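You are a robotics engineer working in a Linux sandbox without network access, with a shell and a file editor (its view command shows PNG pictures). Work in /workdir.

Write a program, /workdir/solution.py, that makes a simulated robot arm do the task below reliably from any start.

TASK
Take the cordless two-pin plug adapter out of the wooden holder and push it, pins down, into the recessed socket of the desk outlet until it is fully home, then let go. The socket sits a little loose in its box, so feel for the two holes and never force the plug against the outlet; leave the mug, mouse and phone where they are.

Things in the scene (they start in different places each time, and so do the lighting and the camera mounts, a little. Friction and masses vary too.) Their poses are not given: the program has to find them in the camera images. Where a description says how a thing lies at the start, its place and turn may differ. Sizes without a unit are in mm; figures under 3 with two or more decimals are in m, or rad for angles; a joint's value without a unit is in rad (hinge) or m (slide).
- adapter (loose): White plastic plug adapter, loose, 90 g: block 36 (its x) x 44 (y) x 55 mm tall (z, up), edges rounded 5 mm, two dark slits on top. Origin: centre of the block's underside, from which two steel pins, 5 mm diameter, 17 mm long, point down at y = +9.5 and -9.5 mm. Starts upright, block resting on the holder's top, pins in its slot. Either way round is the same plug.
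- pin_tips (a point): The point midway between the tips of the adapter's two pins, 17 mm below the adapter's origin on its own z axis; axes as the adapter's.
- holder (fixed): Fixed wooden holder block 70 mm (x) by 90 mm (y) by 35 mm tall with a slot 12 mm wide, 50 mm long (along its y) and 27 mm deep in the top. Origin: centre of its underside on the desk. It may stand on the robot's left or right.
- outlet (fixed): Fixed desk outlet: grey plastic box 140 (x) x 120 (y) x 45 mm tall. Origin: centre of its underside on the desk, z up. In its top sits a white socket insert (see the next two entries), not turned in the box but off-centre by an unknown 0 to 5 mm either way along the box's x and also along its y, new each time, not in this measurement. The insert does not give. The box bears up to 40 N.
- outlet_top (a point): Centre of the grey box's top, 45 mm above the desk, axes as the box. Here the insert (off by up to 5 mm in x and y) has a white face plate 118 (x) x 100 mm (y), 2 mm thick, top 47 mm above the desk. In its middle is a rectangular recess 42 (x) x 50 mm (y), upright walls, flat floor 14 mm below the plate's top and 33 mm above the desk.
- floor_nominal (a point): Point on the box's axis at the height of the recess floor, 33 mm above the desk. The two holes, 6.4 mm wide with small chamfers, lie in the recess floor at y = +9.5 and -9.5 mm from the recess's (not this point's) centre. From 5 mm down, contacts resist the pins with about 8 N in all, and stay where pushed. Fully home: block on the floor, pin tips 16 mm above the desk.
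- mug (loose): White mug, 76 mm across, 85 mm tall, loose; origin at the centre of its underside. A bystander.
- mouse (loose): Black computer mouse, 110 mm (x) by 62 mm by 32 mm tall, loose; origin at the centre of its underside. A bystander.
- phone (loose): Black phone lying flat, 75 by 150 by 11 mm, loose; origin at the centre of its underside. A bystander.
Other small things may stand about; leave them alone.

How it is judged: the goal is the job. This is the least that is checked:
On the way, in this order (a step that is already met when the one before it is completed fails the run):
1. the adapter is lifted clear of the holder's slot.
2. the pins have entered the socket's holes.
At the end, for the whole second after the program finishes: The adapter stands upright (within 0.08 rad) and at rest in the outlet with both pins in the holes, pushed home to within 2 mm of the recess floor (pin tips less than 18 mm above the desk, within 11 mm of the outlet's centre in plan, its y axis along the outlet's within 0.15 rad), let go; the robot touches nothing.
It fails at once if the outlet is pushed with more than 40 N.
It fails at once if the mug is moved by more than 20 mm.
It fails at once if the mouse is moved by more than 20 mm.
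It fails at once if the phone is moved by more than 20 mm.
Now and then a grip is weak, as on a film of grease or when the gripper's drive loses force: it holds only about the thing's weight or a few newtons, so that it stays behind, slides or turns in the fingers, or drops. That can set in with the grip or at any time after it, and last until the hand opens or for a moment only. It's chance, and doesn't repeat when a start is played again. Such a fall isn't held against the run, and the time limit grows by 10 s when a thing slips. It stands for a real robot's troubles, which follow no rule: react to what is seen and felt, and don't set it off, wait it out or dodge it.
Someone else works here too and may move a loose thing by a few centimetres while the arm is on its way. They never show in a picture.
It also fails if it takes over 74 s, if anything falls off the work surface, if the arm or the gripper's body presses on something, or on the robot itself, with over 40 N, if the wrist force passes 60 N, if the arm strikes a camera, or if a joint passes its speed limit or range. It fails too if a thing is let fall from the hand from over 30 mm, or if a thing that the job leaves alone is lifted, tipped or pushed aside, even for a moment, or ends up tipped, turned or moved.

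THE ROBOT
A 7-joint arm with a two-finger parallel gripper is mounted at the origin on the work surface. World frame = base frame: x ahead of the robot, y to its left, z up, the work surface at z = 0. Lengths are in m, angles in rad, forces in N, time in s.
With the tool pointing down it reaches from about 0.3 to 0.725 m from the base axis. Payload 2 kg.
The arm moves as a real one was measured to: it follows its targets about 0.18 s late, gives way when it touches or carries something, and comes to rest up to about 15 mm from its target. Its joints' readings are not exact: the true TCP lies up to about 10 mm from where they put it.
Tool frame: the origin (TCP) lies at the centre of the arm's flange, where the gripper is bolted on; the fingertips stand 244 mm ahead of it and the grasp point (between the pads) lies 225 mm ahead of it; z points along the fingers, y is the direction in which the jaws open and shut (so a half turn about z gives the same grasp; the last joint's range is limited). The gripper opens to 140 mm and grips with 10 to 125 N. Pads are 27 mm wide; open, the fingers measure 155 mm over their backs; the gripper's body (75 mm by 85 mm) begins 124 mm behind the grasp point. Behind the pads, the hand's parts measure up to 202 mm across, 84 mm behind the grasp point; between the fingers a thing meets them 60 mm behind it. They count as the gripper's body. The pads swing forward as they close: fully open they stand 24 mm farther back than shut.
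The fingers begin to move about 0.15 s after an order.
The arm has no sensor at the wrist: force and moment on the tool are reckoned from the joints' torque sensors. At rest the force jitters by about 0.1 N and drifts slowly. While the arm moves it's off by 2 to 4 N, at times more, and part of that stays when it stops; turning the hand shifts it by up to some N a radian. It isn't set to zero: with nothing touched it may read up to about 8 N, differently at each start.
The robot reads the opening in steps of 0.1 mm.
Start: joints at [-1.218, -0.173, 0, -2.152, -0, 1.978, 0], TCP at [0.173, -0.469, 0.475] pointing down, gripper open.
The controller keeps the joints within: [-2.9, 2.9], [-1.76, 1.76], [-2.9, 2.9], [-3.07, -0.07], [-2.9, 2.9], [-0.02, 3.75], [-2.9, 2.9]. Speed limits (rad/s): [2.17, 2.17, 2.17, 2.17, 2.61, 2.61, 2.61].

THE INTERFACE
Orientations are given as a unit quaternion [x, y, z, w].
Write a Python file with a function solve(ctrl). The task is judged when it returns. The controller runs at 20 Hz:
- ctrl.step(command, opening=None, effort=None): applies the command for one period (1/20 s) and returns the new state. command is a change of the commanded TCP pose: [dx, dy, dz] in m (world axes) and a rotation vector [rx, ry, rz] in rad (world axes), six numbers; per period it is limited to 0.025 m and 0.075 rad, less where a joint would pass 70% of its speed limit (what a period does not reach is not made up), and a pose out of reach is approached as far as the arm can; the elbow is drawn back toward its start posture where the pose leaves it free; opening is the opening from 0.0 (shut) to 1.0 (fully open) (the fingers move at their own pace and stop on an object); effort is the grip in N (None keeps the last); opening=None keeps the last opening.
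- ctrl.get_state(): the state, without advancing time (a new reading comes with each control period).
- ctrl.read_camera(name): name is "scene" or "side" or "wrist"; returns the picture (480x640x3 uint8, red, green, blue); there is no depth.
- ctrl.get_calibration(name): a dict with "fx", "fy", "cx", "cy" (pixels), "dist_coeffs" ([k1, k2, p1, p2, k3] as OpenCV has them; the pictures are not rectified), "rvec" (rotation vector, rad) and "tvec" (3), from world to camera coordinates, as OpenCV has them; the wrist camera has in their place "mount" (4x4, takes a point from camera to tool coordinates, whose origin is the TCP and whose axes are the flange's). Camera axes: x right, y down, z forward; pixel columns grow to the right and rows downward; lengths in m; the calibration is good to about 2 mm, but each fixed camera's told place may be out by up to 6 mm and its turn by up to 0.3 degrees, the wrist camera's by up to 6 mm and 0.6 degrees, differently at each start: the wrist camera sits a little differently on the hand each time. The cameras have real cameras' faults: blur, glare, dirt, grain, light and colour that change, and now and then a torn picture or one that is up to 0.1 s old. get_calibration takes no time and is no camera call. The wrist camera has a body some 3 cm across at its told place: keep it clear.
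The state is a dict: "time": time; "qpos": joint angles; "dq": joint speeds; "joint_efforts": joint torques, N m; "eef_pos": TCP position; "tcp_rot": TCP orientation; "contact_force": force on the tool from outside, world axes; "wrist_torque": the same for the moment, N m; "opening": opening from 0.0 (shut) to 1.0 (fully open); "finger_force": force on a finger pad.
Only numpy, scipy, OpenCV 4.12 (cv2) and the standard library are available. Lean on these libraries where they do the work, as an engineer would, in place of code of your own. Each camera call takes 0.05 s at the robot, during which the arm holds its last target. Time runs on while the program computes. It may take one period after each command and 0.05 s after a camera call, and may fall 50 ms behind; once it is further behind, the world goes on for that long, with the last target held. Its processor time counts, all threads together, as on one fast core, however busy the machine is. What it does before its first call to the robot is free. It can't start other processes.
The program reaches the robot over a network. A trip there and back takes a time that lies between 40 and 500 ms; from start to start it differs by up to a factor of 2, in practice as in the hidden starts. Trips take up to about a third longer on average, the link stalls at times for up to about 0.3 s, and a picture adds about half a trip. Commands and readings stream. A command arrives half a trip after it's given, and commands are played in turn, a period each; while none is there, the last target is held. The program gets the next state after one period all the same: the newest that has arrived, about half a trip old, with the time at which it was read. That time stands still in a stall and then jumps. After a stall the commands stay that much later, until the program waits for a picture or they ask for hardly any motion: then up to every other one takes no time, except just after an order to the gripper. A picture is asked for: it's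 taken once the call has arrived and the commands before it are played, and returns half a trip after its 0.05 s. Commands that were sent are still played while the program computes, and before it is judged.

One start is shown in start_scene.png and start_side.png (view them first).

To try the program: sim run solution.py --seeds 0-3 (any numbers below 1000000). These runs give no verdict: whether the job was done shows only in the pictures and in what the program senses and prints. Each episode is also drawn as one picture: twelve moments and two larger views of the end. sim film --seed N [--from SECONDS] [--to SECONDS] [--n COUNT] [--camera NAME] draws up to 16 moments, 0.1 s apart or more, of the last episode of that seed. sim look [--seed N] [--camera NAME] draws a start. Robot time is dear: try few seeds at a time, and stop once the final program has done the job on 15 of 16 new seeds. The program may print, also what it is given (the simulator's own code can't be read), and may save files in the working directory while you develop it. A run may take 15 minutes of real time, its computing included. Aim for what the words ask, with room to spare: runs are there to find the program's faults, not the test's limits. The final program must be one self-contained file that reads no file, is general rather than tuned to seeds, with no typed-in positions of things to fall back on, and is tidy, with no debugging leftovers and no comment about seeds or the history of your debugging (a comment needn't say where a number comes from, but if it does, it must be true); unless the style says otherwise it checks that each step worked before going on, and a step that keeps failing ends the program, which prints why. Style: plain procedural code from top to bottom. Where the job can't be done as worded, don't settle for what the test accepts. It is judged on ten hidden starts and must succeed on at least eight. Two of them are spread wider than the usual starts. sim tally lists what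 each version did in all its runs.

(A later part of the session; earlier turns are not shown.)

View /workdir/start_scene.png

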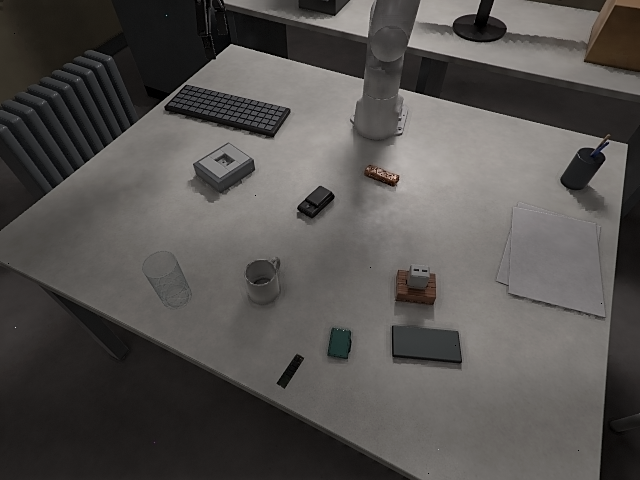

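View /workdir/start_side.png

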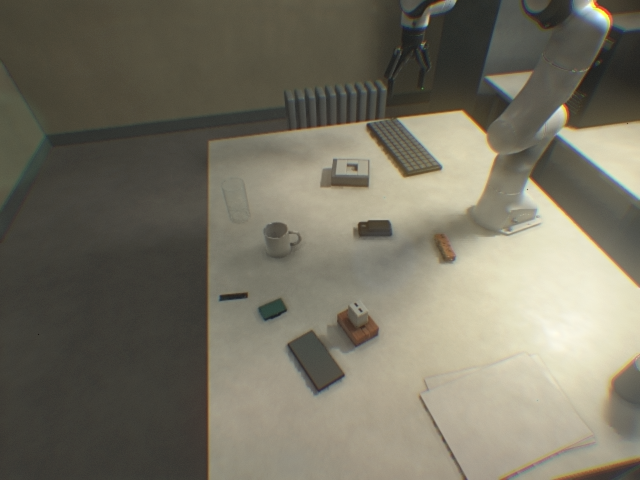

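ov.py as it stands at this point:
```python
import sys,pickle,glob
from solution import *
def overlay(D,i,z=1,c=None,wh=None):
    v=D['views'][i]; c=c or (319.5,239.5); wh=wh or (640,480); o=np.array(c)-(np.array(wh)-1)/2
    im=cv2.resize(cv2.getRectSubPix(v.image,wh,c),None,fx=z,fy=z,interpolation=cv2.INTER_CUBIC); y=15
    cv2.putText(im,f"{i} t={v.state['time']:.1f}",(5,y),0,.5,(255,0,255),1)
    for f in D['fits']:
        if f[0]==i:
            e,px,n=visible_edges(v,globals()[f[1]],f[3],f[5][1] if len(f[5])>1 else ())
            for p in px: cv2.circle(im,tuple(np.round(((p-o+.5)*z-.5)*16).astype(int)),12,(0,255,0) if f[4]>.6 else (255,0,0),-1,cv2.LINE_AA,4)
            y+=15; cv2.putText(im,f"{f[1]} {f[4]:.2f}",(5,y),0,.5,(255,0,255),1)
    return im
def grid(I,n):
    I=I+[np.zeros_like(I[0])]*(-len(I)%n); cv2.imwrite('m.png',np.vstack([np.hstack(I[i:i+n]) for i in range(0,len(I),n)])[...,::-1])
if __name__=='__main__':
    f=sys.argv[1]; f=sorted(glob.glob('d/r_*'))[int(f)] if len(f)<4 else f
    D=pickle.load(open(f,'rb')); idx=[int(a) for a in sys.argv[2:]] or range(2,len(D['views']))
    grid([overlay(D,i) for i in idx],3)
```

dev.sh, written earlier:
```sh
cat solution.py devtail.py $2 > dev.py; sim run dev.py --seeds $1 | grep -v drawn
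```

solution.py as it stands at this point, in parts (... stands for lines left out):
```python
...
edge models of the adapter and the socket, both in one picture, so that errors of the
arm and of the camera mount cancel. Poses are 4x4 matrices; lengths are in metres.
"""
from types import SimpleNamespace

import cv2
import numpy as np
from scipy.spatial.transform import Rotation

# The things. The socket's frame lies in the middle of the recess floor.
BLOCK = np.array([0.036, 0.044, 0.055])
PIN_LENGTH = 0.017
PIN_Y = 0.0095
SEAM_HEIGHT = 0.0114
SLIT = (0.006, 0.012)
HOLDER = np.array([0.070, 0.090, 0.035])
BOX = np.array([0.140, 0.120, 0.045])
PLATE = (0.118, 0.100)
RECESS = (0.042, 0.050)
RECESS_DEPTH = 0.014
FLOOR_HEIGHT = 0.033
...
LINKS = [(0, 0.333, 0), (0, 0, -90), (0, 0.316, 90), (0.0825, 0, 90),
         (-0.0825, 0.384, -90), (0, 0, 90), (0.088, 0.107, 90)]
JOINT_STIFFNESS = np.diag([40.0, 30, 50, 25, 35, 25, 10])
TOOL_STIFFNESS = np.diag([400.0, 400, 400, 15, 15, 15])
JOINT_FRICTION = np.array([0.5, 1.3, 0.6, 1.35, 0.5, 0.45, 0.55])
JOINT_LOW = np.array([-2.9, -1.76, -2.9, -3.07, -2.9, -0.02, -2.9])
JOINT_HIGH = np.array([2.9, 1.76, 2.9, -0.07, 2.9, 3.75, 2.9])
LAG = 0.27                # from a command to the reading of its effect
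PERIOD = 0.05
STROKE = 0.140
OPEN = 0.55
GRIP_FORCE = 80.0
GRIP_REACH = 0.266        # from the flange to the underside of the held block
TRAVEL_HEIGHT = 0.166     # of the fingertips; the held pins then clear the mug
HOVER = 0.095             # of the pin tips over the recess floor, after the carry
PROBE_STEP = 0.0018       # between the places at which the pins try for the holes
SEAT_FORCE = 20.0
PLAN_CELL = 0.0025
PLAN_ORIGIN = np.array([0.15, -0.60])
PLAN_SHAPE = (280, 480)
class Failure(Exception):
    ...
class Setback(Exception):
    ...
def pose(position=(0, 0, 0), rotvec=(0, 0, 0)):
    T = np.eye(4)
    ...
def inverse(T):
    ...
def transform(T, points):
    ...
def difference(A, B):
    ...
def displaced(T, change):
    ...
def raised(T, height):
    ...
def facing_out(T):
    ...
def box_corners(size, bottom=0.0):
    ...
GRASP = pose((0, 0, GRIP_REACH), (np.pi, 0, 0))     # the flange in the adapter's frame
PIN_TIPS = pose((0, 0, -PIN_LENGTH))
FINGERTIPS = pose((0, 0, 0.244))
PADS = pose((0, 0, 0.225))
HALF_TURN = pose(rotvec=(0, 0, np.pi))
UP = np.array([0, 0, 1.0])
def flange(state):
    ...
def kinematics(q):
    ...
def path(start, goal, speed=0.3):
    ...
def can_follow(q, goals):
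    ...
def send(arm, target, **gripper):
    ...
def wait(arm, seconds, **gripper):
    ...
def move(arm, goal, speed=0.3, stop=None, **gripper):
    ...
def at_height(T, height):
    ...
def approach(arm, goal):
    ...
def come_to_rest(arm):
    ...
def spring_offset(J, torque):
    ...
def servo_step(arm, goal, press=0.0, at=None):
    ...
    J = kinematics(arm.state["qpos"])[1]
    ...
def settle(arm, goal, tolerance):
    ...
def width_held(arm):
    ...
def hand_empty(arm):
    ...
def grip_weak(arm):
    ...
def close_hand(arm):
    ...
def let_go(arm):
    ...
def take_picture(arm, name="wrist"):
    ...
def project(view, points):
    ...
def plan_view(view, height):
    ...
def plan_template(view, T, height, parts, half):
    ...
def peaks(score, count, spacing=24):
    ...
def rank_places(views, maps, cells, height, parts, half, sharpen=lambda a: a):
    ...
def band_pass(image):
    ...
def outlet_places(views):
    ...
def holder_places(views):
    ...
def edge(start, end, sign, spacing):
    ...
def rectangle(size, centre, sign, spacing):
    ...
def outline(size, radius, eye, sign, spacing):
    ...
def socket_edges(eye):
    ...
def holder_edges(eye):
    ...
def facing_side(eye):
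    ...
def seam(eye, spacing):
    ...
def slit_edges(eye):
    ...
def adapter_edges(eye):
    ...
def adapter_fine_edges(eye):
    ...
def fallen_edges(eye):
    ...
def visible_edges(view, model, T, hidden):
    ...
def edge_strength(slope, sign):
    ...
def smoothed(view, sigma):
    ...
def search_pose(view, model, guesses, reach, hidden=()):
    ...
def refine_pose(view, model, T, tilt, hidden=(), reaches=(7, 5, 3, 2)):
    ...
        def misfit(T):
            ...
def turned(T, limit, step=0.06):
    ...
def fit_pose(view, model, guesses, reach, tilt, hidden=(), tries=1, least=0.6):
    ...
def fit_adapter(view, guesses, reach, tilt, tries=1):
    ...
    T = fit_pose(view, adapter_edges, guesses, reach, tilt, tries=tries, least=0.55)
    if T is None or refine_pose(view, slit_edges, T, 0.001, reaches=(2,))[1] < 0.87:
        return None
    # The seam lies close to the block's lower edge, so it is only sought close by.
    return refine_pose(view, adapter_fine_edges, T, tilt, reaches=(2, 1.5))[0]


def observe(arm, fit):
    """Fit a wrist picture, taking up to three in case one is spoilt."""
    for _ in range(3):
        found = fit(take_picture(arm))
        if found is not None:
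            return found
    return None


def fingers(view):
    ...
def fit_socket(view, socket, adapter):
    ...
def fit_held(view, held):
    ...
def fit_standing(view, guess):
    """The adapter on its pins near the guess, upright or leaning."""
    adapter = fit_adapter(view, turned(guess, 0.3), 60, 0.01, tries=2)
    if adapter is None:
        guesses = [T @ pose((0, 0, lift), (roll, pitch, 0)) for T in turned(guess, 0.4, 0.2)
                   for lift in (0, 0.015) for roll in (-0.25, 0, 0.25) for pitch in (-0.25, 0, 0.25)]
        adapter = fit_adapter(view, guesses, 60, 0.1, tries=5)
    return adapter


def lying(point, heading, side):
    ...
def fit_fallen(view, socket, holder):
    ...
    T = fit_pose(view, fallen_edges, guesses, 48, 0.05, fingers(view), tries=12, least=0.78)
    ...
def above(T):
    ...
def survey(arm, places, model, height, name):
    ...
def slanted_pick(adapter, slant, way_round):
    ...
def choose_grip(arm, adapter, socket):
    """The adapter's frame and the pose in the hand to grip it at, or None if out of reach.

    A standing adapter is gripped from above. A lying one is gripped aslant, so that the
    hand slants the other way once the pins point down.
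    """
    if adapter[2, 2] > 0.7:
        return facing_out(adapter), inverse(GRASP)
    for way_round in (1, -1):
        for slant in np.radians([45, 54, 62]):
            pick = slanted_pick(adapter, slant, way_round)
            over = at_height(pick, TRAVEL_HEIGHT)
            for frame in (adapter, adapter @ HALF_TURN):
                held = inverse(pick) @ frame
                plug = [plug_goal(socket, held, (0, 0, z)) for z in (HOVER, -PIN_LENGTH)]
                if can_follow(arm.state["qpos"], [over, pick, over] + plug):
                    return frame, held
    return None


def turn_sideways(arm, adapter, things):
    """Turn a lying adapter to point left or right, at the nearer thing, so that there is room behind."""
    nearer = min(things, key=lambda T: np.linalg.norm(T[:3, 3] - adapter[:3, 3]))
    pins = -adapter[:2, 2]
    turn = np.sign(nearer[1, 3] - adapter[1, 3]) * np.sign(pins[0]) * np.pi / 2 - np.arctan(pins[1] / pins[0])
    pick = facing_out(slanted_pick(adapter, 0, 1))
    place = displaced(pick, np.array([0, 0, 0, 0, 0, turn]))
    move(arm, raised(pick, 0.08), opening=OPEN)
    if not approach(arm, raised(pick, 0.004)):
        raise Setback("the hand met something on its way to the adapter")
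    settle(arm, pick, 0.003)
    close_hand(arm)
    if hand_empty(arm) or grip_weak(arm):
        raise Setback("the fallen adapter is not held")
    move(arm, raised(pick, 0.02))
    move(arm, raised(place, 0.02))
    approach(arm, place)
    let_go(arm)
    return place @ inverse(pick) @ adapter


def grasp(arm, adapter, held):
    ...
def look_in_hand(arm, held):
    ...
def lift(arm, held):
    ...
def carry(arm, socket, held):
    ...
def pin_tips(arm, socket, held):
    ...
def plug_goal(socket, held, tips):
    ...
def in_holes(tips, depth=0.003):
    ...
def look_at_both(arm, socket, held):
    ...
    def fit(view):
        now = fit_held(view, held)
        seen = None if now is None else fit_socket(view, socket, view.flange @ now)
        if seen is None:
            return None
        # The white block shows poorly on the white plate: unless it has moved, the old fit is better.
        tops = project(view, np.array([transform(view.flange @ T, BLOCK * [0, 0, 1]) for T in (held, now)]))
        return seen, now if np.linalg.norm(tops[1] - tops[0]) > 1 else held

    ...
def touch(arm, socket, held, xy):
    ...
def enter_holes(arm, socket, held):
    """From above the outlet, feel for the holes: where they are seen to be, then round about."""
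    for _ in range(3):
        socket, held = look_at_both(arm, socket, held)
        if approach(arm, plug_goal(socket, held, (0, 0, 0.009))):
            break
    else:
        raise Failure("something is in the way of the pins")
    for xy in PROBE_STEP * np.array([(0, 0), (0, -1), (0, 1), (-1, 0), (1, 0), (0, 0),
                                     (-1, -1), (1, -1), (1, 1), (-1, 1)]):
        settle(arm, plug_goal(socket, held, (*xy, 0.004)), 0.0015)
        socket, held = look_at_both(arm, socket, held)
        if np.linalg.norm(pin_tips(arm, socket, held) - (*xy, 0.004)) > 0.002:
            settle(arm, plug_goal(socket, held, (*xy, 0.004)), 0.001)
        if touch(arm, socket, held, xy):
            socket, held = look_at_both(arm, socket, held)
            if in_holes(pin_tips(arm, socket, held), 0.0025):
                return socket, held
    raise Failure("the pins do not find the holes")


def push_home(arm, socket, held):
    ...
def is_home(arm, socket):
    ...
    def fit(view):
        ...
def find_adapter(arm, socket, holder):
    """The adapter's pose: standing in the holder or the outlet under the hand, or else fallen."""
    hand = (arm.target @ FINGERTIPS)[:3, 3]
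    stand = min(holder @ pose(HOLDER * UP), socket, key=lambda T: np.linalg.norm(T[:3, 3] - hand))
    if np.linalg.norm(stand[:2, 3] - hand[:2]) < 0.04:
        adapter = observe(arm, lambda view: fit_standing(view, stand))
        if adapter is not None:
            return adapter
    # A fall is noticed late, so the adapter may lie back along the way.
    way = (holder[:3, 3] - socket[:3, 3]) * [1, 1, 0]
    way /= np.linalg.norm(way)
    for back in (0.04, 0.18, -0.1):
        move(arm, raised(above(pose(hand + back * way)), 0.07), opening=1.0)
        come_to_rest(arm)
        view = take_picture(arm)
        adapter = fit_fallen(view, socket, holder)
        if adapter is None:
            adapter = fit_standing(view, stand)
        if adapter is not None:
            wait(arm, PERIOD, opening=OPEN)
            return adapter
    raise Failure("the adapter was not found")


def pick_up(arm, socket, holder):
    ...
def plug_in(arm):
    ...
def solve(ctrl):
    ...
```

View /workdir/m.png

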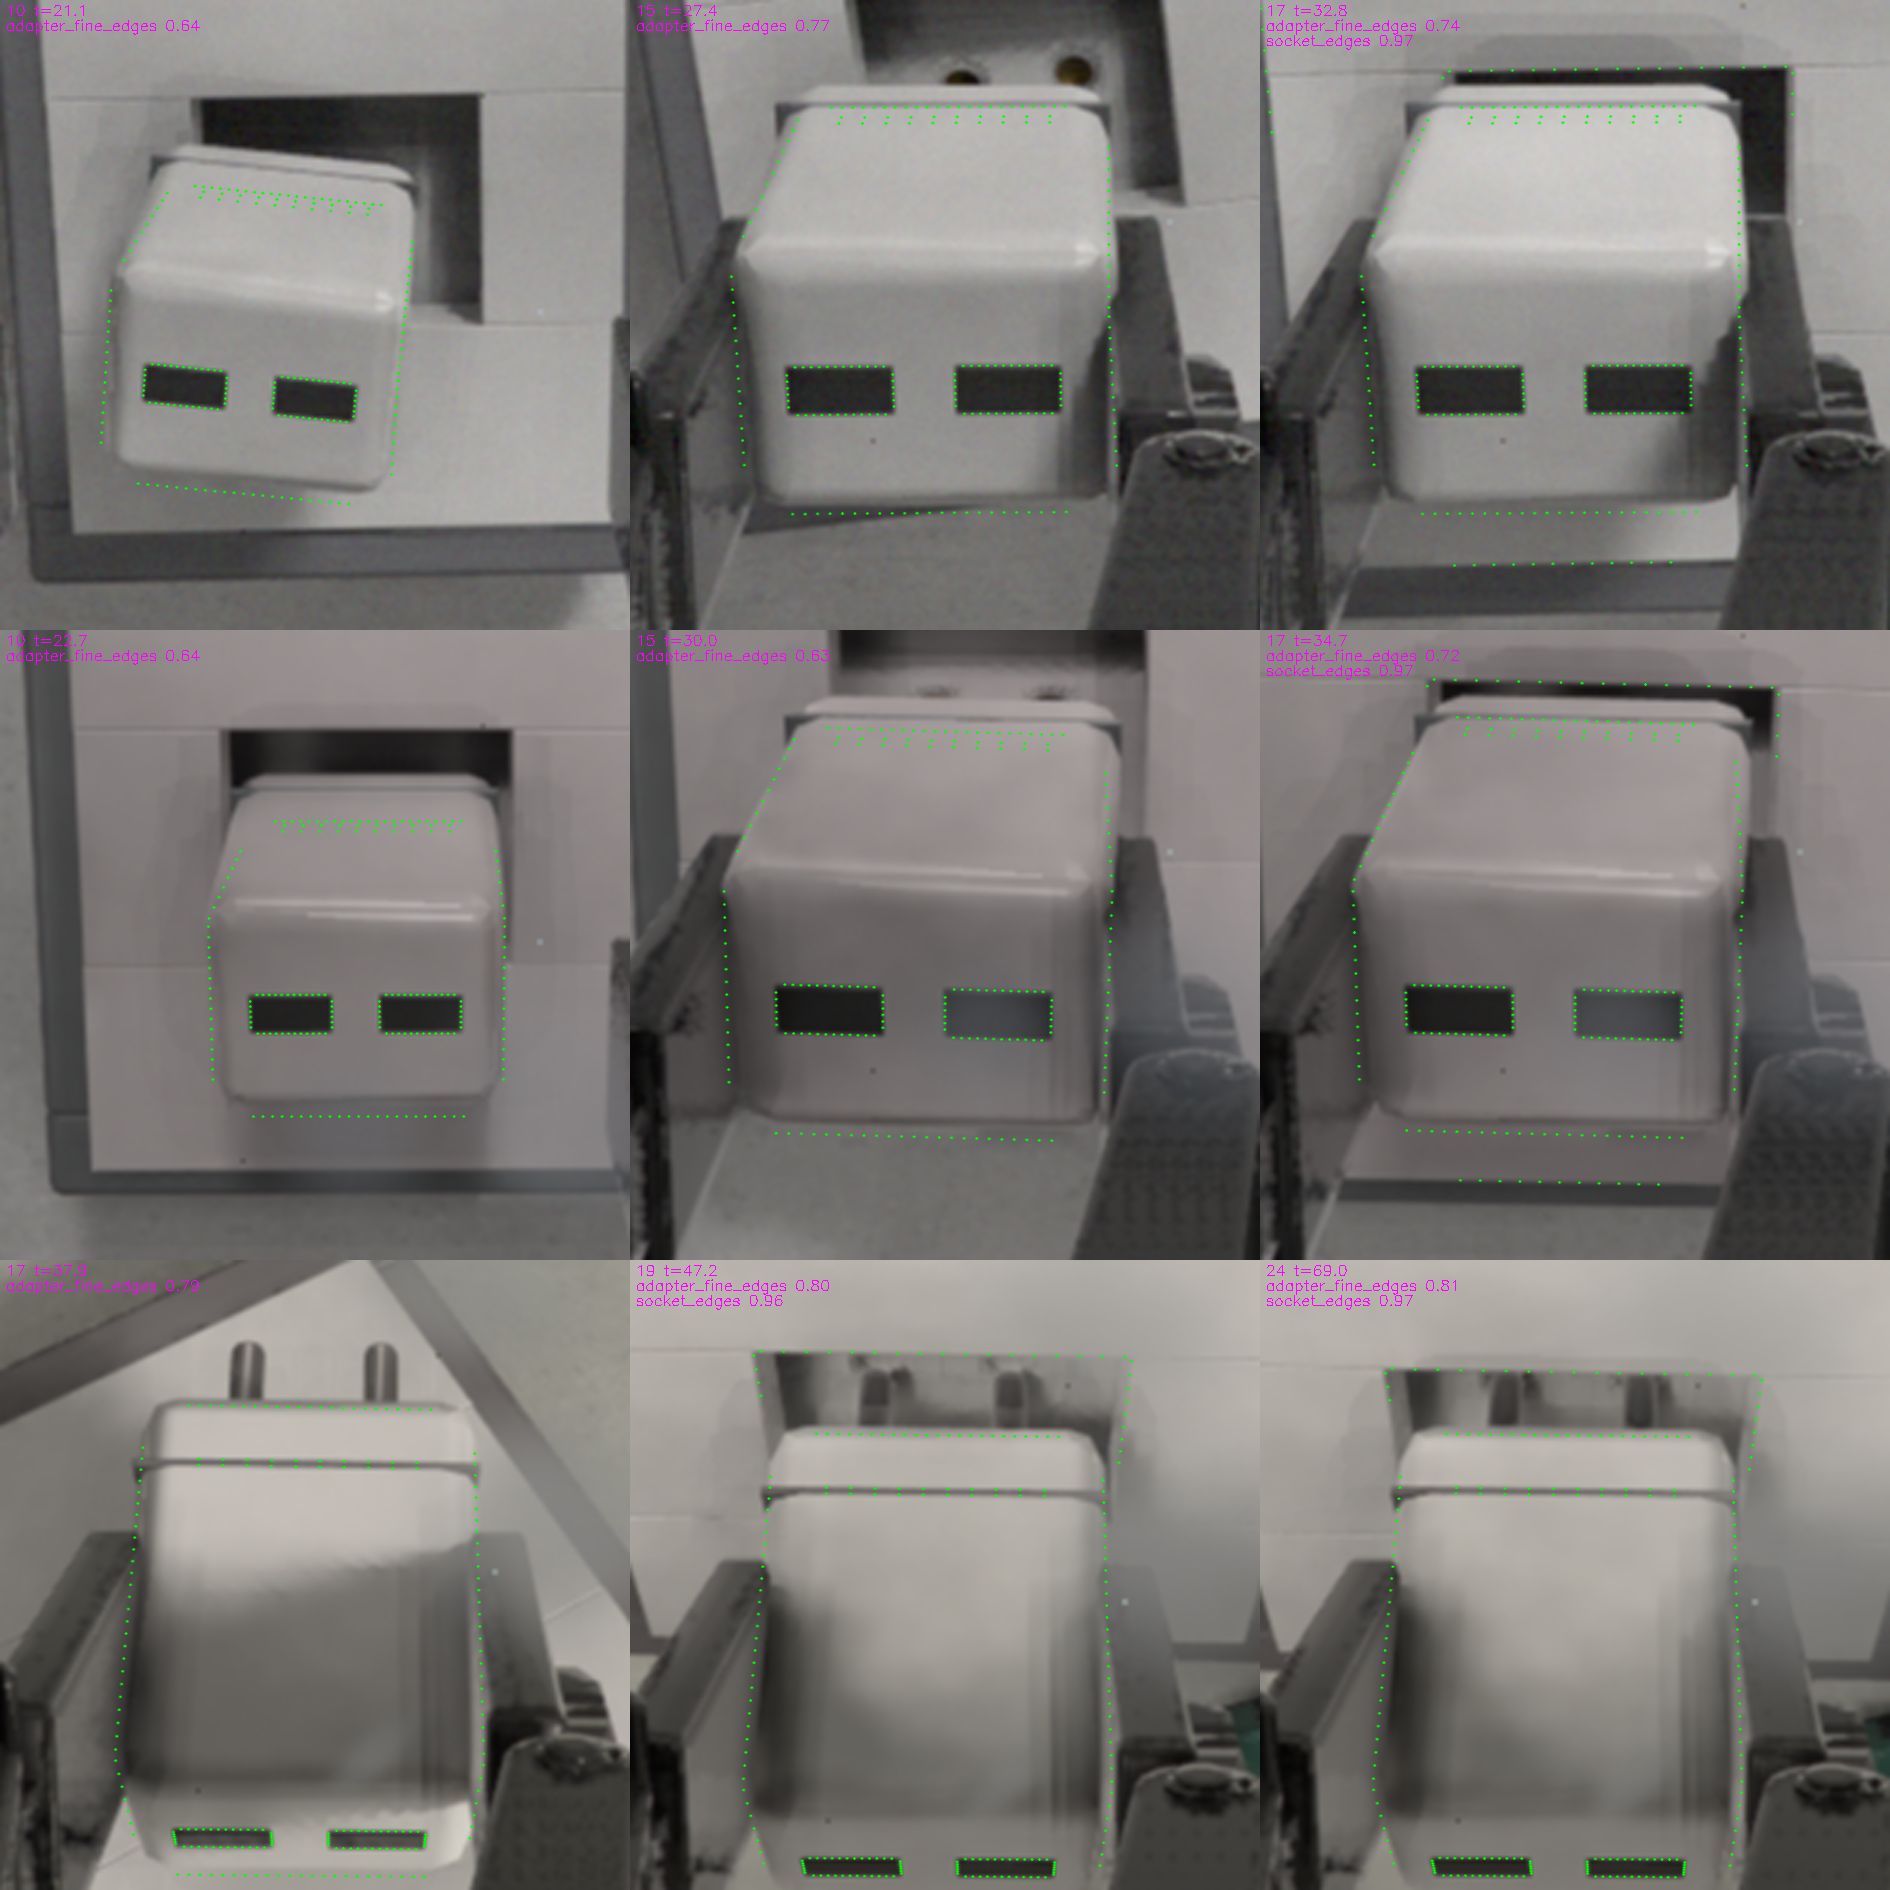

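```bash
cd /workdir; cat > t_tilt.py <<'E'
def grasp(arm, adapter, held):
    for p in (0,-.45,-.35,-.26,-.18,-.1,.1,.2,.3):
        g=adapter@pose((0,0,.045))@pose(rotvec=(0,p,0))@pose((0,0,-.045))@GRASP
        approach(arm,raised(g,.006)); v=take_picture(arm); v.truth=adapter
    raise Failure('tilt test')
E
mv d/r_* drop; sh dev.sh 33-34 t_tilt.py | grep 'seed\|d/r\|Error'; mkdir -p tilt; mv d/r_* tilt
cat > scan.py <<'E'
from ov import *
np.set_printoptions(suppress=True,linewidth=200,precision=2)
def lean(T,a,ax): return T@pose(BLOCK*UP,a*ax)@pose(-BLOCK*UP)
def data():
    for f in sorted(glob.glob('tilt/r_*')):
        D=pickle.load(open(f,'rb'))
        for v in D['views']:
            if hasattr(v,'truth'):
                T=fit_pose(v,slit_edges,turned(v.truth,.06),30,.001,least=.8)
                if T is not None: yield 'T'+f[-8:],v.idx,v,T
    for f in sorted(glob.glob('old/r_17992165*')+glob.glob('old/r_1799217*')+glob.glob('old/r_1799218*')+glob.glob('drop/r_*')):
        D=pickle.load(open(f,'rb')); best={}
        for x in D['fits']:
            if x[1]=='adapter_edges' and x[4]>.6 and x[4]>best.get(x[0],[0]*5)[4]: best[x[0]]=x
        for i,x in best.items():
            v=D['views'][i]
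            if v.state['finger_force']>30 and refine_pose(v,slit_edges,x[3],1e-3,(),(2,))[1]>.9: yield f[-12:],i,v,x[3]
if __name__=='__main__':
    pickle.dump(list(data()),open('ds.pk','wb'))
    X=pickle.load(open('ds.pk','rb')); print(len(X))
    I=[]
    for n,i,v,T in X[:9]:
        D=dict(views={i:v},fits=[(i,'adapter_fine_edges',T,T,1,())]); I.append(overlay(D,i,3,(285,300),(210,210)))
    grid(I,3)
E
python3 scan.py
```

View /workdir/m.png

```text
seed 33: ran (22.58 s, 0.96 s of it while the program computed)
    d/r_1799218453_704.pk
seed 34: ran (19.96 s, 0.96 s of it while the program computed)
    d/r_1799218453_4722.pk
238
```

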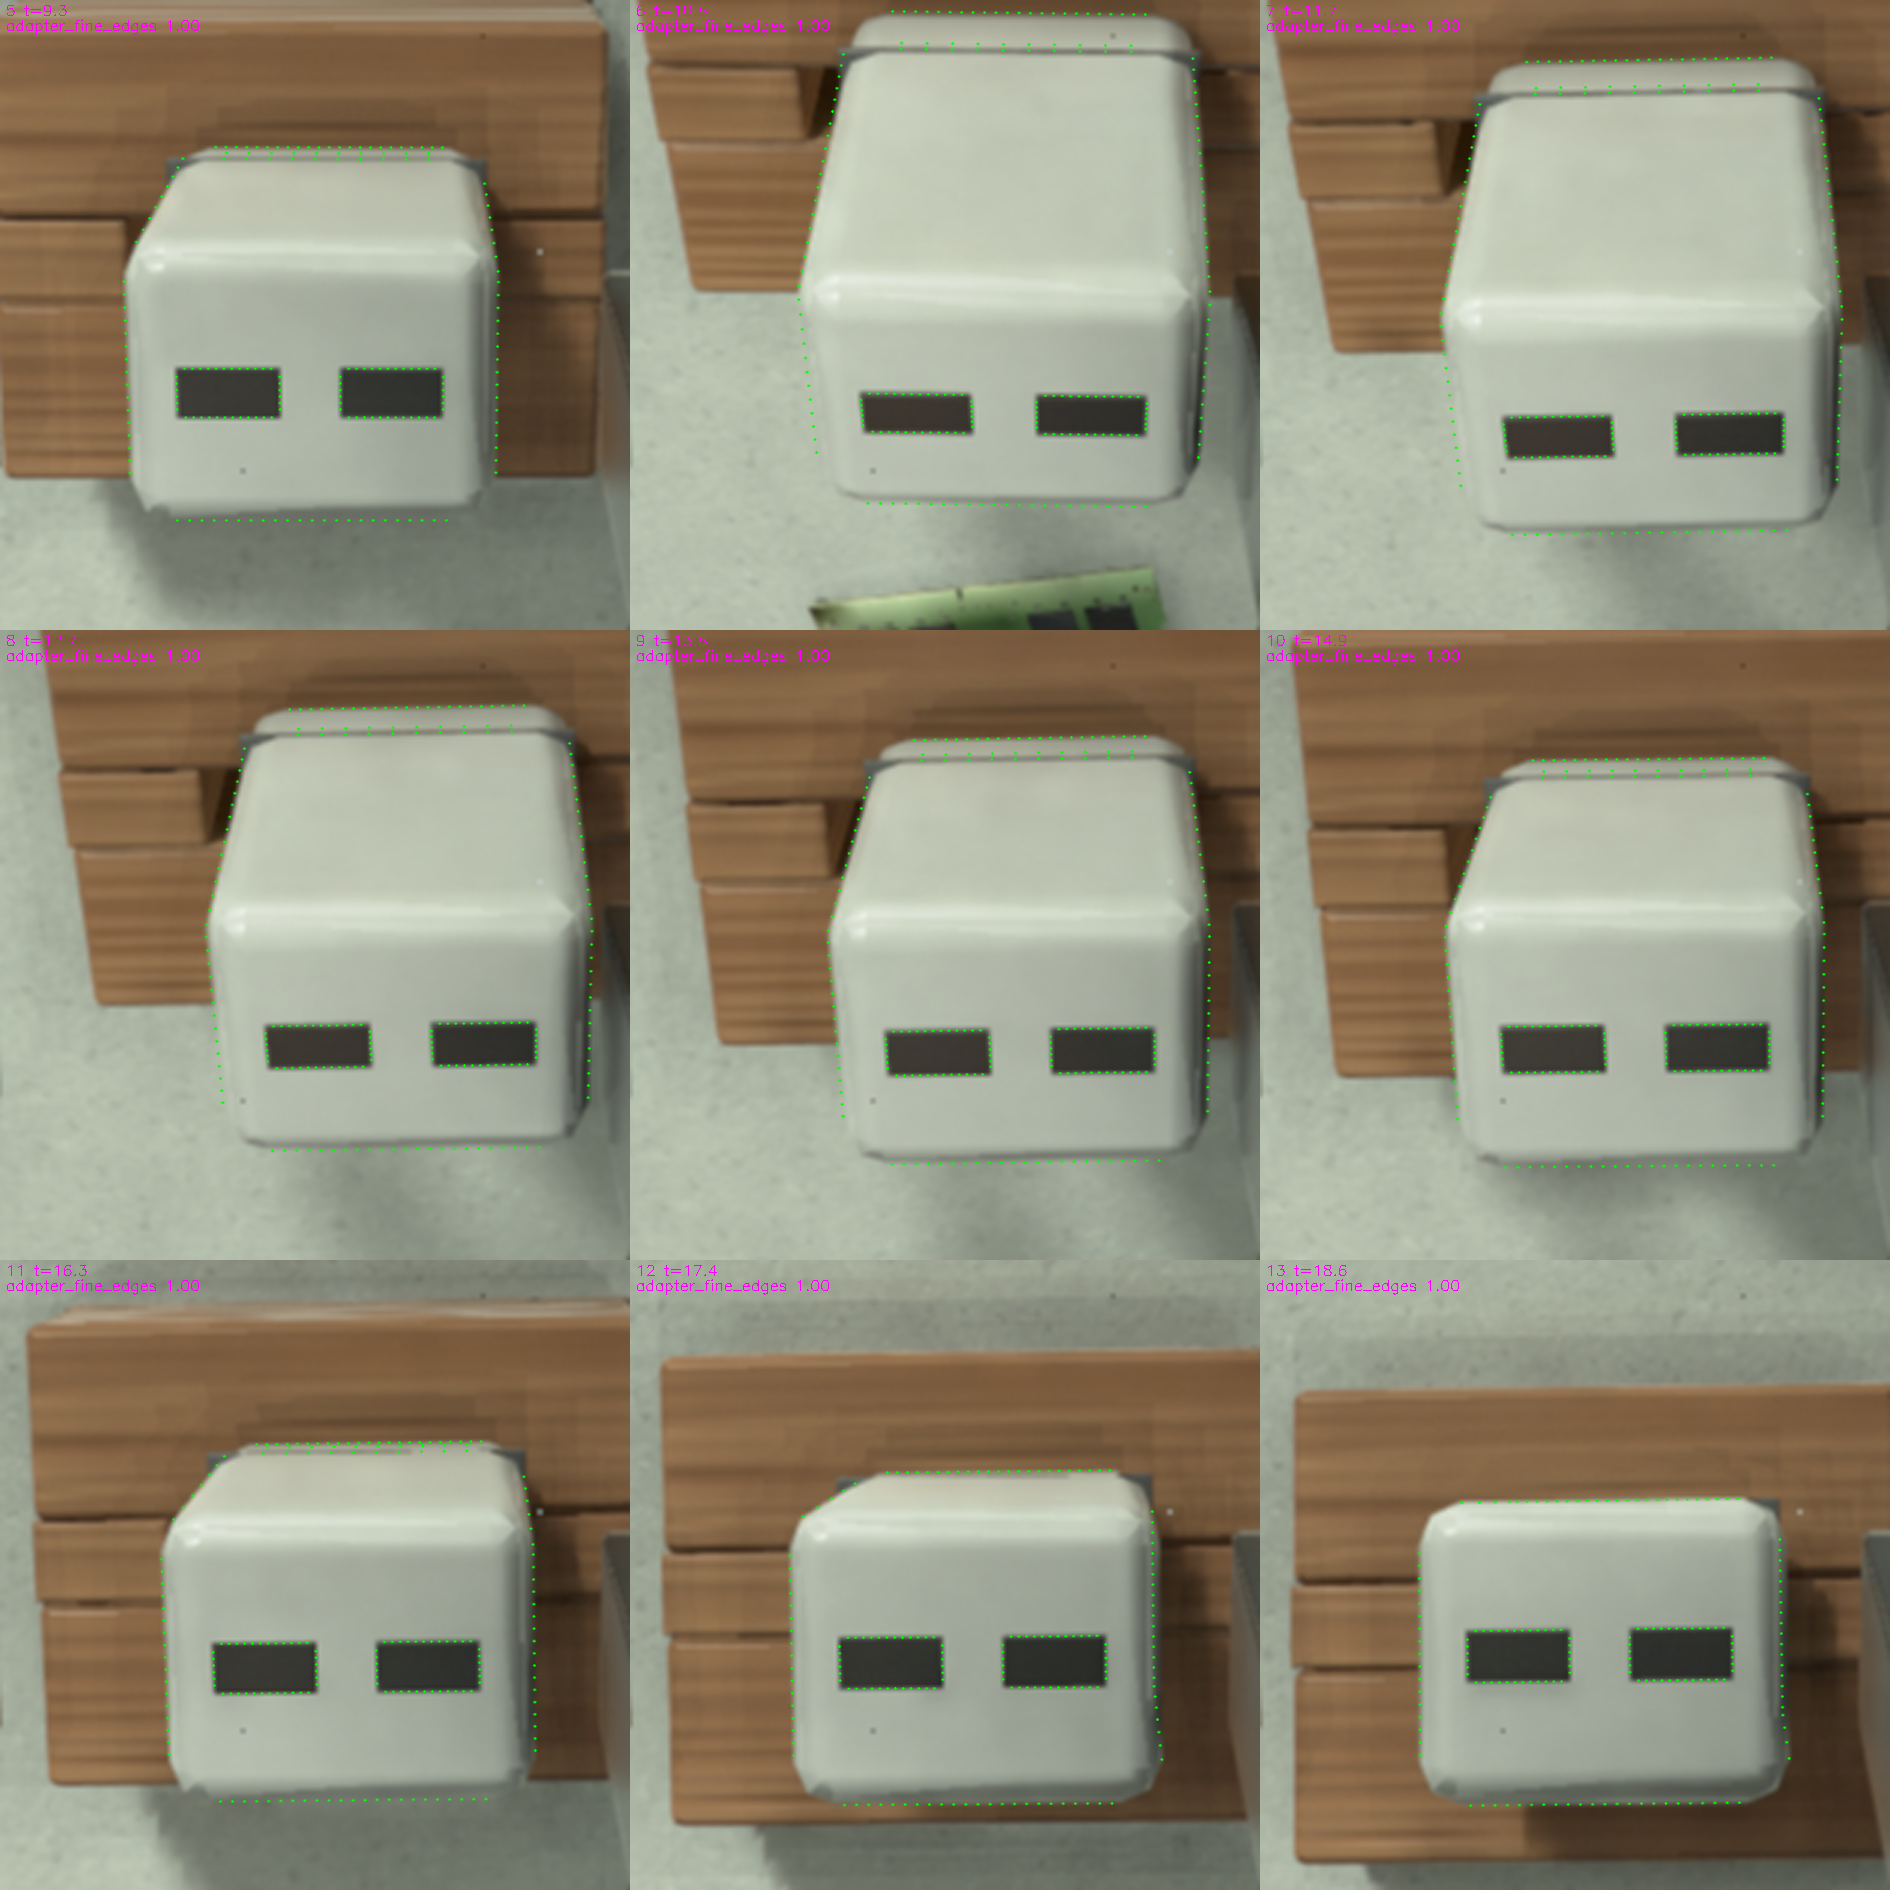

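```bash
cd /workdir; cat > scan2.py <<'E'
from scan import *
X=pickle.load(open('ds.pk','rb'))
def scan(view,T,thr=0.12):
    out,across=facing_side((inverse(T)@view.camera)[:3,3])
    line=out*(BLOCK/2+.0002)+SEAM_HEIGHT*UP+np.linspace(-.012,.012,9)[:,None]*across
    angles=np.arange(-.6,.6,.004); Ts=np.array([lean(T,a,across) for a in angles])
    P=np.einsum('nij,kj->nki',Ts[:,:3,:3],line)+Ts[:,None,:3,3]
    s=view.camera[:3,3]-P[:,4]; facing=np.einsum('ni,ni->n',Ts[:,:3,:3]@out,s)/np.linalg.norm(s,axis=1)
    g=cv2.remap(smoothed(view,.7).mean(2),project(view,P).astype(np.float32),None,cv2.INTER_LINEAR,borderMode=cv2.BORDER_REPLICATE)
    return angles,facing,g,across
if __name__=='__main__':
  for n,i,v,T in X:
    a,f,g,ax=scan(v,T)
    ridge=np.median(np.minimum(np.roll(g,5,0),np.roll(g,-5,0))-g,1); ridge[:5]=0; ridge[-5:]=0
    pk=[k for k in range(1,len(a)-1) if ridge[k]>.1 and ridge[k]>=ridge[k-1] and ridge[k]>ridge[k+1] and f[k]>.06]
    pk.sort(key=lambda k:f[k]); f0=f[150]
    ok=pk and abs(a[pk[0]])<.025
    if not ok or n[0]=='T' or ridge[pk[0]]<.35: print(n,i,f'{f0:.2f}',[(round(np.degrees(a[k]),1).item(),round(f[k],2).item(),round(ridge[k],2).item().__round__(2)) for k in pk[:4]])
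E
python3 scan2.py
```

```text
T_4722.pk 5 0.23 [(-0.5, 0.22, 0.55), (3.2, 0.27, 0.25), (6.4, 0.32, 0.44)]
T_4722.pk 6 0.57 [(-1.1, 0.56, 1.13)]
T_4722.pk 7 0.53 [(-0.9, 0.51, 1.18)]
T_4722.pk 8 0.46 [(-0.5, 0.45, 0.97), (9.4, 0.58, 0.11), (14.7, 0.65, 0.17)]
T_4722.pk 9 0.40 [(-0.5, 0.39, 0.95), (6.9, 0.49, 0.13), (11.7, 0.56, 0.21)]
T_4722.pk 10 0.34 [(-0.7, 0.33, 0.86), (5.5, 0.41, 0.21), (9.4, 0.47, 0.23)]
T_4722.pk 11 0.17 [(5.5, 0.25, 0.47)]
T_4722.pk 12 0.09 [(4.1, 0.15, 0.35), (8.3, 0.2, 0.13)]
T_4722.pk 13 -0.00 []
T3_704.pk 5 0.23 [(-0.7, 0.22, 0.43), (7.1, 0.33, 0.15), (17.6, 0.48, 0.2), (24.3, 0.56, 0.33)]
T3_704.pk 6 0.59 [(-1.4, 0.57, 1.14)]
T3_704.pk 7 0.54 [(-0.7, 0.54, 0.9)]
T3_704.pk 8 0.48 [(-0.9, 0.47, 1.68), (8.3, 0.59, 0.17)]
T3_704.pk 9 0.42 [(-0.5, 0.41, 1.35), (6.2, 0.5, 0.32), (13.3, 0.59, 0.15)]
T3_704.pk 10 0.35 [(-0.9, 0.34, 1.33), (4.4, 0.41, 0.23), (10.3, 0.49, 0.15), (15.4, 0.56, 0.1)]
T3_704.pk 11 0.18 [(6.2, 0.27, 0.19), (10.5, 0.33, 0.18), (16.3, 0.41, 0.24), (22.5, 0.5, 0.36)]
T3_704.pk 12 0.10 [(5.0, 0.17, 0.35), (8.7, 0.22, 0.28), (14.0, 0.3, 0.39), (19.3, 0.37, 0.46)]
T3_704.pk 13 0.00 [(7.3, 0.11, 0.37), (12.1, 0.18, 0.41), (17.0, 0.25, 0.47), (21.5, 0.31, 0.23)]
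16732_310.pk 9 0.25 [(-1.8, 0.23, 0.88)]
7388_3073.pk 12 0.09 []
7388_3073.pk 13 0.11 [(-1.6, 0.09, 0.56), (4.6, 0.18, 0.11)]
7388_3073.pk 15 0.09 []
7388_3073.pk 16 0.09 []
7388_3073.pk 17 0.09 []
7388_3073.pk 18 0.09 []
7388_3073.pk 19 0.09 [(2.1, 0.12, 0.56)]
7736_3152.pk 12 0.84 []
7736_3152.pk 13 0.84 []
17736_702.pk 7 0.24 [(-0.7, 0.23, 0.26), (3.0, 0.28, 0.11)]
17736_702.pk 12 0.84 []
17736_702.pk 13 0.84 []
17736_702.pk 14 0.84 [(-3.0, 0.81, 0.19), (14.4, 0.95, 0.2)]
17736_702.pk 15 0.84 []
17736_702.pk 16 0.84 []
17736_702.pk 17 0.84 []
17736_702.pk 18 0.84 []
17736_702.pk 19 0.84 []
17736_702.pk 20 0.84 []
17736_702.pk 21 0.84 []
17736_702.pk 22 0.84 []
17736_702.pk 23 0.84 []
8234_1632.pk 13 0.27 [(5.5, 0.35, 0.99)]
8234_1632.pk 14 0.30 [(3.4, 0.35, 1.02), (13.5, 0.49, 0.16), (14.0, 0.5, 0.16)]
8234_1632.pk 15 0.30 [(3.4, 0.35, 0.93)]
8234_1632.pk 16 0.31 [(3.4, 0.35, 0.88)]
8234_1632.pk 17 0.30 [(3.4, 0.35, 0.9), (9.4, 0.44, 1.21)]
8234_1632.pk 18 0.31 [(3.4, 0.35, 0.91), (9.4, 0.44, 0.3)]
8234_1632.pk 19 0.30 [(3.4, 0.35, 0.93), (9.9, 0.44, 0.21)]
8234_1632.pk 20 0.30 [(3.4, 0.35, 0.87), (8.7, 0.43, 2.89)]
8234_1632.pk 21 0.30 [(3.4, 0.35, 0.9), (9.6, 0.44, 0.24), (13.3, 0.49, 0.13)]
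8234_1632.pk 22 0.30 [(3.4, 0.35, 0.92), (9.9, 0.44, 0.22)]
8234_1632.pk 23 0.31 [(3.4, 0.35, 0.95), (8.7, 0.43, 3.09)]
8234_1632.pk 24 0.30 [(3.4, 0.35, 0.88)]
8234_1632.pk 25 0.30 [(3.4, 0.35, 0.91), (10.8, 0.45, 0.14)]
8234_1632.pk 26 0.31 [(2.8, 0.35, 0.89), (8.3, 0.43, 3.19)]
8234_1888.pk 13 0.26 [(8.7, 0.38, 0.72), (16.0, 0.48, 0.12)]
8234_1888.pk 14 0.29 [(6.4, 0.38, 0.71)]
8234_1888.pk 15 0.29 [(6.2, 0.38, 0.71)]
8234_1888.pk 16 0.32 [(3.7, 0.37, 0.78)]
8234_1888.pk 17 0.32 [(3.9, 0.37, 0.7), (10.5, 0.47, 0.91)]
8234_1888.pk 18 0.32 [(3.9, 0.37, 0.74), (9.9, 0.46, 2.13)]
8234_1888.pk 19 0.32 [(3.9, 0.37, 0.74), (10.3, 0.46, 1.31)]
8234_1888.pk 20 0.32 [(3.9, 0.37, 0.74), (9.4, 0.45, 0.68)]
8234_1888.pk 21 0.32 [(3.9, 0.37, 0.71), (10.5, 0.47, 0.79)]
8234_1888.pk 22 0.32 [(3.9, 0.37, 0.72), (9.9, 0.46, 2.1)]
8234_1888.pk 23 0.32 [(3.9, 0.37, 0.74)]
8234_1888.pk 24 0.32 [(3.9, 0.37, 0.69), (10.5, 0.47, 0.62)]
8234_1888.pk 25 0.32 [(3.9, 0.37, 0.71)]
8234_1888.pk 26 0.32 [(3.9, 0.37, 0.71)]
8234_2650.pk 16 0.85 [(-1.6, 0.83, 0.14), (19.9, 0.98, 0.11), (20.4, 0.98, 0.12)]
8234_2650.pk 17 0.84 [(-2.1, 0.83, 0.14), (21.3, 0.98, 0.17)]
8234_2650.pk 18 0.84 [(-1.1, 0.83, 0.11), (20.9, 0.98, 0.15)]
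8234_2650.pk 19 0.84 [(-1.4, 0.83, 0.22), (20.9, 0.98, 0.25)]
8234_2650.pk 20 0.84 [(-0.9, 0.83, 0.22), (20.6, 0.98, 0.27)]
8234_2650.pk 21 0.84 [(-0.2, 0.84, 0.16), (20.2, 0.98, 0.2)]
8234_2650.pk 22 0.84 [(-0.5, 0.84, 0.21), (20.4, 0.98, 0.3)]
8234_2650.pk 23 0.84 [(-0.2, 0.84, 0.16), (20.2, 0.98, 0.19)]
8234_2650.pk 24 0.84 [(-0.7, 0.84, 0.21), (20.4, 0.98, 0.21)]
8234_2650.pk 25 0.84 [(0.0, 0.84, 0.22), (20.2, 0.98, 0.22)]
519.52251.pk 7 0.25 [(-0.5, 0.24, 0.19), (4.4, 0.31, 0.14)]
519.52251.pk 10 0.24 []
519.52251.pk 11 0.25 [(4.6, 0.31, 0.13)]
519.52325.pk 11 0.24 [(-0.2, 0.24, 0.2), (4.4, 0.3, 0.15)]
519.52687.pk 11 0.24 [(-0.5, 0.23, 0.29)]
566.48264.pk 11 0.24 [(-0.2, 0.24, 0.32), (6.0, 0.33, 0.56)]
570.98608.pk 11 0.25 [(-0.5, 0.24, 0.25)]
7986_2585.pk 15 0.25 [(-0.5, 0.24, 0.22)]
7986_3802.pk 10 0.25 [(-0.5, 0.24, 0.32)]
7986_3802.pk 11 0.24 [(-0.5, 0.24, 0.2)]
18037_517.pk 7 0.22 [(-0.7, 0.21, 0.34)]
18037_517.pk 10 0.22 [(-0.5, 0.21, 0.24), (3.9, 0.27, 0.35)]
18037_517.pk 11 0.22 [(4.1, 0.28, 0.21)]
18048_366.pk 7 0.25 [(-0.2, 0.24, 0.29)]
18048_366.pk 13 0.25 [(-0.5, 0.24, 0.17)]
8089_2496.pk 15 0.26 [(-0.7, 0.25, 0.26)]
```

```bash
cd /workdir; python3 - <<'E'
s=open('solution.py').read()
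def rep(a,b):
    global s
    assert s.count(a)==1,a
    s=s.replace(a,b)
def between(a,b,new):
    global s
    i=s.index(a); j=s.index(b,i); s=s[:i]+new+s[j:]
rep("from scipy.spatial","from scipy.signal import find_peaks\nfrom scipy.spatial")
rep('''def observe(arm, fit):''','''def lean_to_seam(view, T):
    """Correct a fit that has the slits right but not the lean.

    The seam is the first dark line down the side that faces the camera. A fit is left
    as it is unless that line shows clearly.
    """
    out, across = facing_side((inverse(T) @ view.camera)[:3, 3])
    line = out * BLOCK / 2 + SEAM_HEIGHT * UP + np.linspace(-0.012, 0.012, 9)[:, None] * across
    sight = (inverse(T) @ view.camera)[:3, 3] - line[4]
    angles = np.arange(0.1, 0.8, 0.004)      # between that side and the line of sight
    leans = [T @ pose(BLOCK * UP, (angle - np.arctan2(sight @ out, sight[2])) * across) @ pose(-BLOCK * UP)
             for angle in angles]
    pixels = project(view, np.array([transform(lean, line) for lean in leans])).astype(np.float32)
    grey = cv2.remap(smoothed(view, 0.7).mean(2), pixels, None, cv2.INTER_LINEAR)
    n = max(1, round(2.5 / np.linalg.norm(np.diff(pixels[:, 4], axis=0), axis=1).mean()))
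    darkness = np.median(np.minimum(grey[:-2 * n], grey[2 * n:]) - grey[n:-n], axis=1)
    lines = find_peaks(darkness, height=0.12, distance=n)[0]
    if len(lines) == 0 or darkness[lines[0]] < 0.4:
        return T
    return refine_pose(view, adapter_fine_edges, leans[lines[0] + n], 0.005, reaches=(3, 2))[0]


def observe(arm, fit):''')
rep('''        adapter = fit_adapter(view, guesses, 60, 0.1, tries=5)
    return adapter
''','''        adapter = fit_adapter(view, guesses, 60, 0.1, tries=5)
    return None if adapter is None else lean_to_seam(view, adapter)
''')
rep('''        return seen, now if np.linalg.norm(tops[1] - tops[0]) > 1 else held
''','''        moved = np.linalg.norm(tops[1] - tops[0])
        if moved > 3:
            now = inverse(view.flange) @ lean_to_seam(view, view.flange @ now)
        return seen, now if moved > 1 else held
''')
between("    for way_round in (1, -1):","def turn_sideways",'''    for way_round, slant in ((-1, 45), (1, 62), (-1, 51), (1, 54), (1, 45)):    # best view of the pins first
        pick = slanted_pick(adapter, np.radians(slant), way_round)
        over = at_height(pick, TRAVEL_HEIGHT)
        for frame in (adapter, adapter @ HALF_TURN):
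            held = inverse(pick) @ frame
            plug = [plug_goal(socket, held, (0, 0, z)) for z in (HOVER, -PIN_LENGTH)]
            if can_follow(arm.state["qpos"], [over, pick, over] + plug):
                return frame, held
    return None


''')
rep('''(1, 0), (0, 0),
                                     (-1, -1)''','''(1, 0),
                                     (-1, -1)''')
rep('raise Failure("the pins do not find the holes")','raise Setback("the pins do not find the holes")')
between("    stand = min(holder @ pose(HOLDER * UP), socket","    # A fall is noticed late",'''    slot = holder @ pose(HOLDER * UP)
    stand = min(slot, socket, key=lambda T: np.linalg.norm(T[:3, 3] - hand))
    near = np.linalg.norm(stand[:2, 3] - hand[:2]) < 0.04
    if near and stand is slot:
        adapter = observe(arm, lambda view: fit_adapter(view, turned(slot, 0.3), 60, 0.01, tries=2))
        if adapter is not None and (np.abs((inverse(slot) @ adapter)[:3, 3]) < (0.005, 0.03, 0.004)).all():
            return adapter
    if near:
        # It may be leaning, which shows best from further back.
        move(arm, above(stand @ pose((-0.08, 0, 0))))
        come_to_rest(arm)
        adapter = observe(arm, lambda view: fit_standing(view, stand))
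        if adapter is not None:
            return adapter
''')
open('solution.py','w').write(s)
E
cat > scan3.py <<'E'
from scan import *
X=pickle.load(open('ds.pk','rb')); bad=0
for n,i,v,T in X:
    ax=facing_side((inverse(T)@v.camera)[:3,3])[1]
    r=[np.degrees(difference(inverse(T)@lean_to_seam(v,lean(T,e,ax)),np.eye(4))[3:]@ax) for e in ((0,.12,-.12) if n[0]=='T' else (0,))]
    if n[0]=='T' or abs(r[0])>1.5: print(n,i,np.array(r))
E
python3 scan3.py | awk '{printf "%s | ", $0} END{print ""}'; sh dev.sh 30-32 t_drop2.py | grep -v 'survey\|carry\|printed\|shares'
```

```text
T_4722.pk 5 [ 0.    6.57 -6.88] | T_4722.pk 6 [-0.75 -0.86 -0.85] | T_4722.pk 7 [-0.6  -0.55 -0.59] | T_4722.pk 8 [-0.44 -0.37 -0.45] | T_4722.pk 9 [-0.42 -0.43 -0.45] | T_4722.pk 10 [-0.52 -0.51 -0.47] | T_4722.pk 11 [5.56 5.64 5.58] | T_4722.pk 12 [4.34 4.53 4.32] | T_4722.pk 13 [-0.    6.88 -6.88] | T3_704.pk 5 [ 0.    6.88 -6.88] | T3_704.pk 6 [-0.97 -0.97 -1.05] | T3_704.pk 7 [-0.41 -0.56 -0.52] | T3_704.pk 8 [-0.68 -0.75 -0.78] | T3_704.pk 9 [-0.46 -0.36 -0.47] | T3_704.pk 10 [-0.63 -0.62 -0.67] | T3_704.pk 11 [6.44 6.55 6.46] | T3_704.pk 12 [5.24 5.22 5.22] | T3_704.pk 13 [ 7.79 12.38 -6.88] | 16732_310.pk 9 [-1.73] | 7388_3073.pk 19 [2.33] | 8234_1632.pk 13 [5.63] | 8234_1632.pk 14 [3.59] | 8234_1632.pk 15 [3.61] | 8234_1632.pk 16 [3.44] | 8234_1632.pk 17 [3.43] | 8234_1632.pk 18 [3.44] | 8234_1632.pk 19 [3.45] | 8234_1632.pk 20 [3.44] | 8234_1632.pk 21 [3.44] | 8234_1632.pk 22 [3.44] | 8234_1632.pk 23 [3.42] | 8234_1632.pk 24 [3.43] | 8234_1632.pk 25 [3.35] | 8234_1632.pk 26 [2.78] | 8234_1888.pk 13 [8.73] | 8234_1888.pk 14 [6.45] | 8234_1888.pk 15 [6.35] | 8234_1888.pk 16 [4.01] | 8234_1888.pk 17 [4.02] | 8234_1888.pk 18 [4.02] | 8234_1888.pk 19 [4.02] | 8234_1888.pk 20 [4.02] | 8234_1888.pk 21 [4.03] | 8234_1888.pk 22 [4.02] | 8234_1888.pk 23 [4.03] | 8234_1888.pk 24 [4.01] | 8234_1888.pk 25 [4.03] | 8234_1888.pk 26 [4.03] | 519.52251.pk 11 [5.1] | 519.52325.pk 11 [4.95] | 519.52687.pk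 11 [5.41] | 566.48264.pk 11 [5.99] | 570.98608.pk 11 [4.54] | 7986_3513.pk 11 [5.44] | 18037_517.pk 10 [4.62] | 18037_517.pk 11 [4.55] | 
seed 30: ran (63.55 s, 5.95 s of it while the program computed)
  peaks (forces smoothed over 0.04 s; joint_speed as a share of its limit): {'wrist_N': 20.98, 'joint_speed': 0.34}
    d/r_1799218661_1632.pk
      6.9-  7.1 find_adapter in socket [-179.17  369.2     7.46    0.67   -0.51   27.83]
      7.1-  7.1 choose_grip [494.86 176.77  34.56  -0.39  -0.38   5.36] [   0.   -0.  266. -180.    0.    0.]
      7.1- 12.6 grasp [ -0.86   1.02 265.34 180.     0.34  -0.2 ]
     12.6- 13.8 lift [ -0.8    1.02 265.42 179.99   0.36  -0.18]
     17.0- 17.2 look_at_both held [ -0.8    1.02 265.42 179.99   0.36  -0.18] tips [-3.11 -2.24 91.78]
    drop at [np.int64(15)]
    Setback: drop test.
     20.9- 22.5 find_adapter in socket [-33.7    0.61  -8.74  -0.05   0.39   0.48]
     22.5- 22.5 choose_grip [ 488.41 -219.67   25.75   -1.05    0.02  -21.99] [   0.   -0.  266. -180.    0.    0.]
     22.5- 30.1 grasp [ -1.22   1.08 266.42 180.    -0.32  -0.32]
     30.1- 31.4 lift [ -1.44   1.08 266.41 180.    -0.55  -0.31]
     32.8- 33.0 look_at_both held [ -1.44   1.08 266.41 180.    -0.55  -0.31] tips [-4.56  1.62 91.06]
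     36.4- 36.6 look_at_both held [ -1.44   1.08 266.41 180.    -0.55  -0.31] tips [-0.22 -4.83  3.77]
     38.0- 39.7 touch tips [ 0.64 -0.17 -4.42] F [-0.75 -3.46  1.24]
     39.7- 40.0 look_at_both held [ -1.44   1.08 266.41 180.    -0.55  -0.31] tips [ 0.66 -0.67 -5.38]
     40.0- 42.4 push_home !the push did not end on the floor of the recess ff=81 w=42.1
    Setback: the push did not end on the floor of the recess.
     44.8- 51.4 find_adapter in socket [  27.62   -7.57   31.52    1.15   88.99 -178.31]
     51.4- 51.4 choose_grip 
     51.4- 62.0 turn_sideways 
     62.0- 62.0 choose_grip 
    Stopped: the arm cannot take the adapter from where it fell to the outlet.
seed 31: ran (37.73 s, 1.87 s of it while the program computed)
  peaks (forces smoothed over 0.04 s; joint_speed as a share of its limit): {'wrist_N': 21.88, 'joint_speed': 0.42}
    d/r_1799218661_2650.pk
      8.6-  8.8 find_adapter in socket [ 184.53 -443.07   -4.27    0.2     1.22   17.03]
      8.8-  8.8 choose_grip [ 592.17 -292.67   39.76   -0.36   -0.24   -2.11] [   0.   -0.  266. -180.    0.    0.]
      8.8- 13.8 grasp [  -0.04   -4.05  265.65 -180.      1.15    0.32]
     13.8- 15.0 lift [  -0.02   -4.04  265.69 -180.      1.15    0.34]
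     18.2- 18.3 look_at_both held [  -0.02   -4.04  265.69 -180.      1.15    0.34] tips [-9.01 -0.37 94.08]
    drop at [np.int64(9)]
    Setback: drop test.
     21.2- 22.6 find_adapter in socket [ 3.15  0.34 11.34  0.02 10.86  0.01]
     22.6- 22.6 choose_grip [565.9  185.83  49.54  -0.09   9.29 -19.15] [   0.   -0.  266. -180.    0.    0.]
     22.6- 30.5 grasp [ -2.61  -3.92 265.53 180.     1.09  -0.56]
     30.5- 30.7 look_at_both held [ -2.61  -3.92 265.53 180.     1.09  -0.56] tips [ 0.2   2.82 -4.43]
     30.7- 33.8 push_home tips [ -1.3    4.13 -16.68] F [-7.48 -1.27 22.43]
    The adapter is home.
seed 32: ran (47.38 s, 8.01 s of it while the program computed)
  peaks (forces smoothed over 0.04 s; joint_speed as a share of its limit): {'wrist_N': 7.63, 'joint_speed': 0.36}
    d/r_1799218661_1888.pk
      9.0-  9.2 find_adapter in socket [ -59.58 -478.61   -6.34    0.22    1.05  -19.84]
      9.2-  9.2 choose_grip [ 573.02 -276.27   41.62   -0.44   -0.25  -10.73] [   0.   -0.  266. -180.    0.    0.]
      9.2- 13.9 grasp [  -1.22    1.74  265.9  -180.      1.03    0.09]
     13.9- 15.1 lift [ -1.16   1.74 265.94 180.     1.07   0.14]
     18.5- 18.6 look_at_both held [ -1.16   1.74 265.94 180.     1.07   0.14] tips [-3.63  2.25 93.03]
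    drop at [np.int64(3)]
    Setback: drop test.
     21.4- 32.2 find_adapter in socket [ -46.09 -194.87  -18.08  100.03   88.55  133.45]
     32.2- 32.2 choose_grip 
     32.2- 45.6 turn_sideways 
     45.6- 45.6 choose_grip 
    Stopped: the arm cannot take the adapter from where it fell to the outlet.
3 run
```

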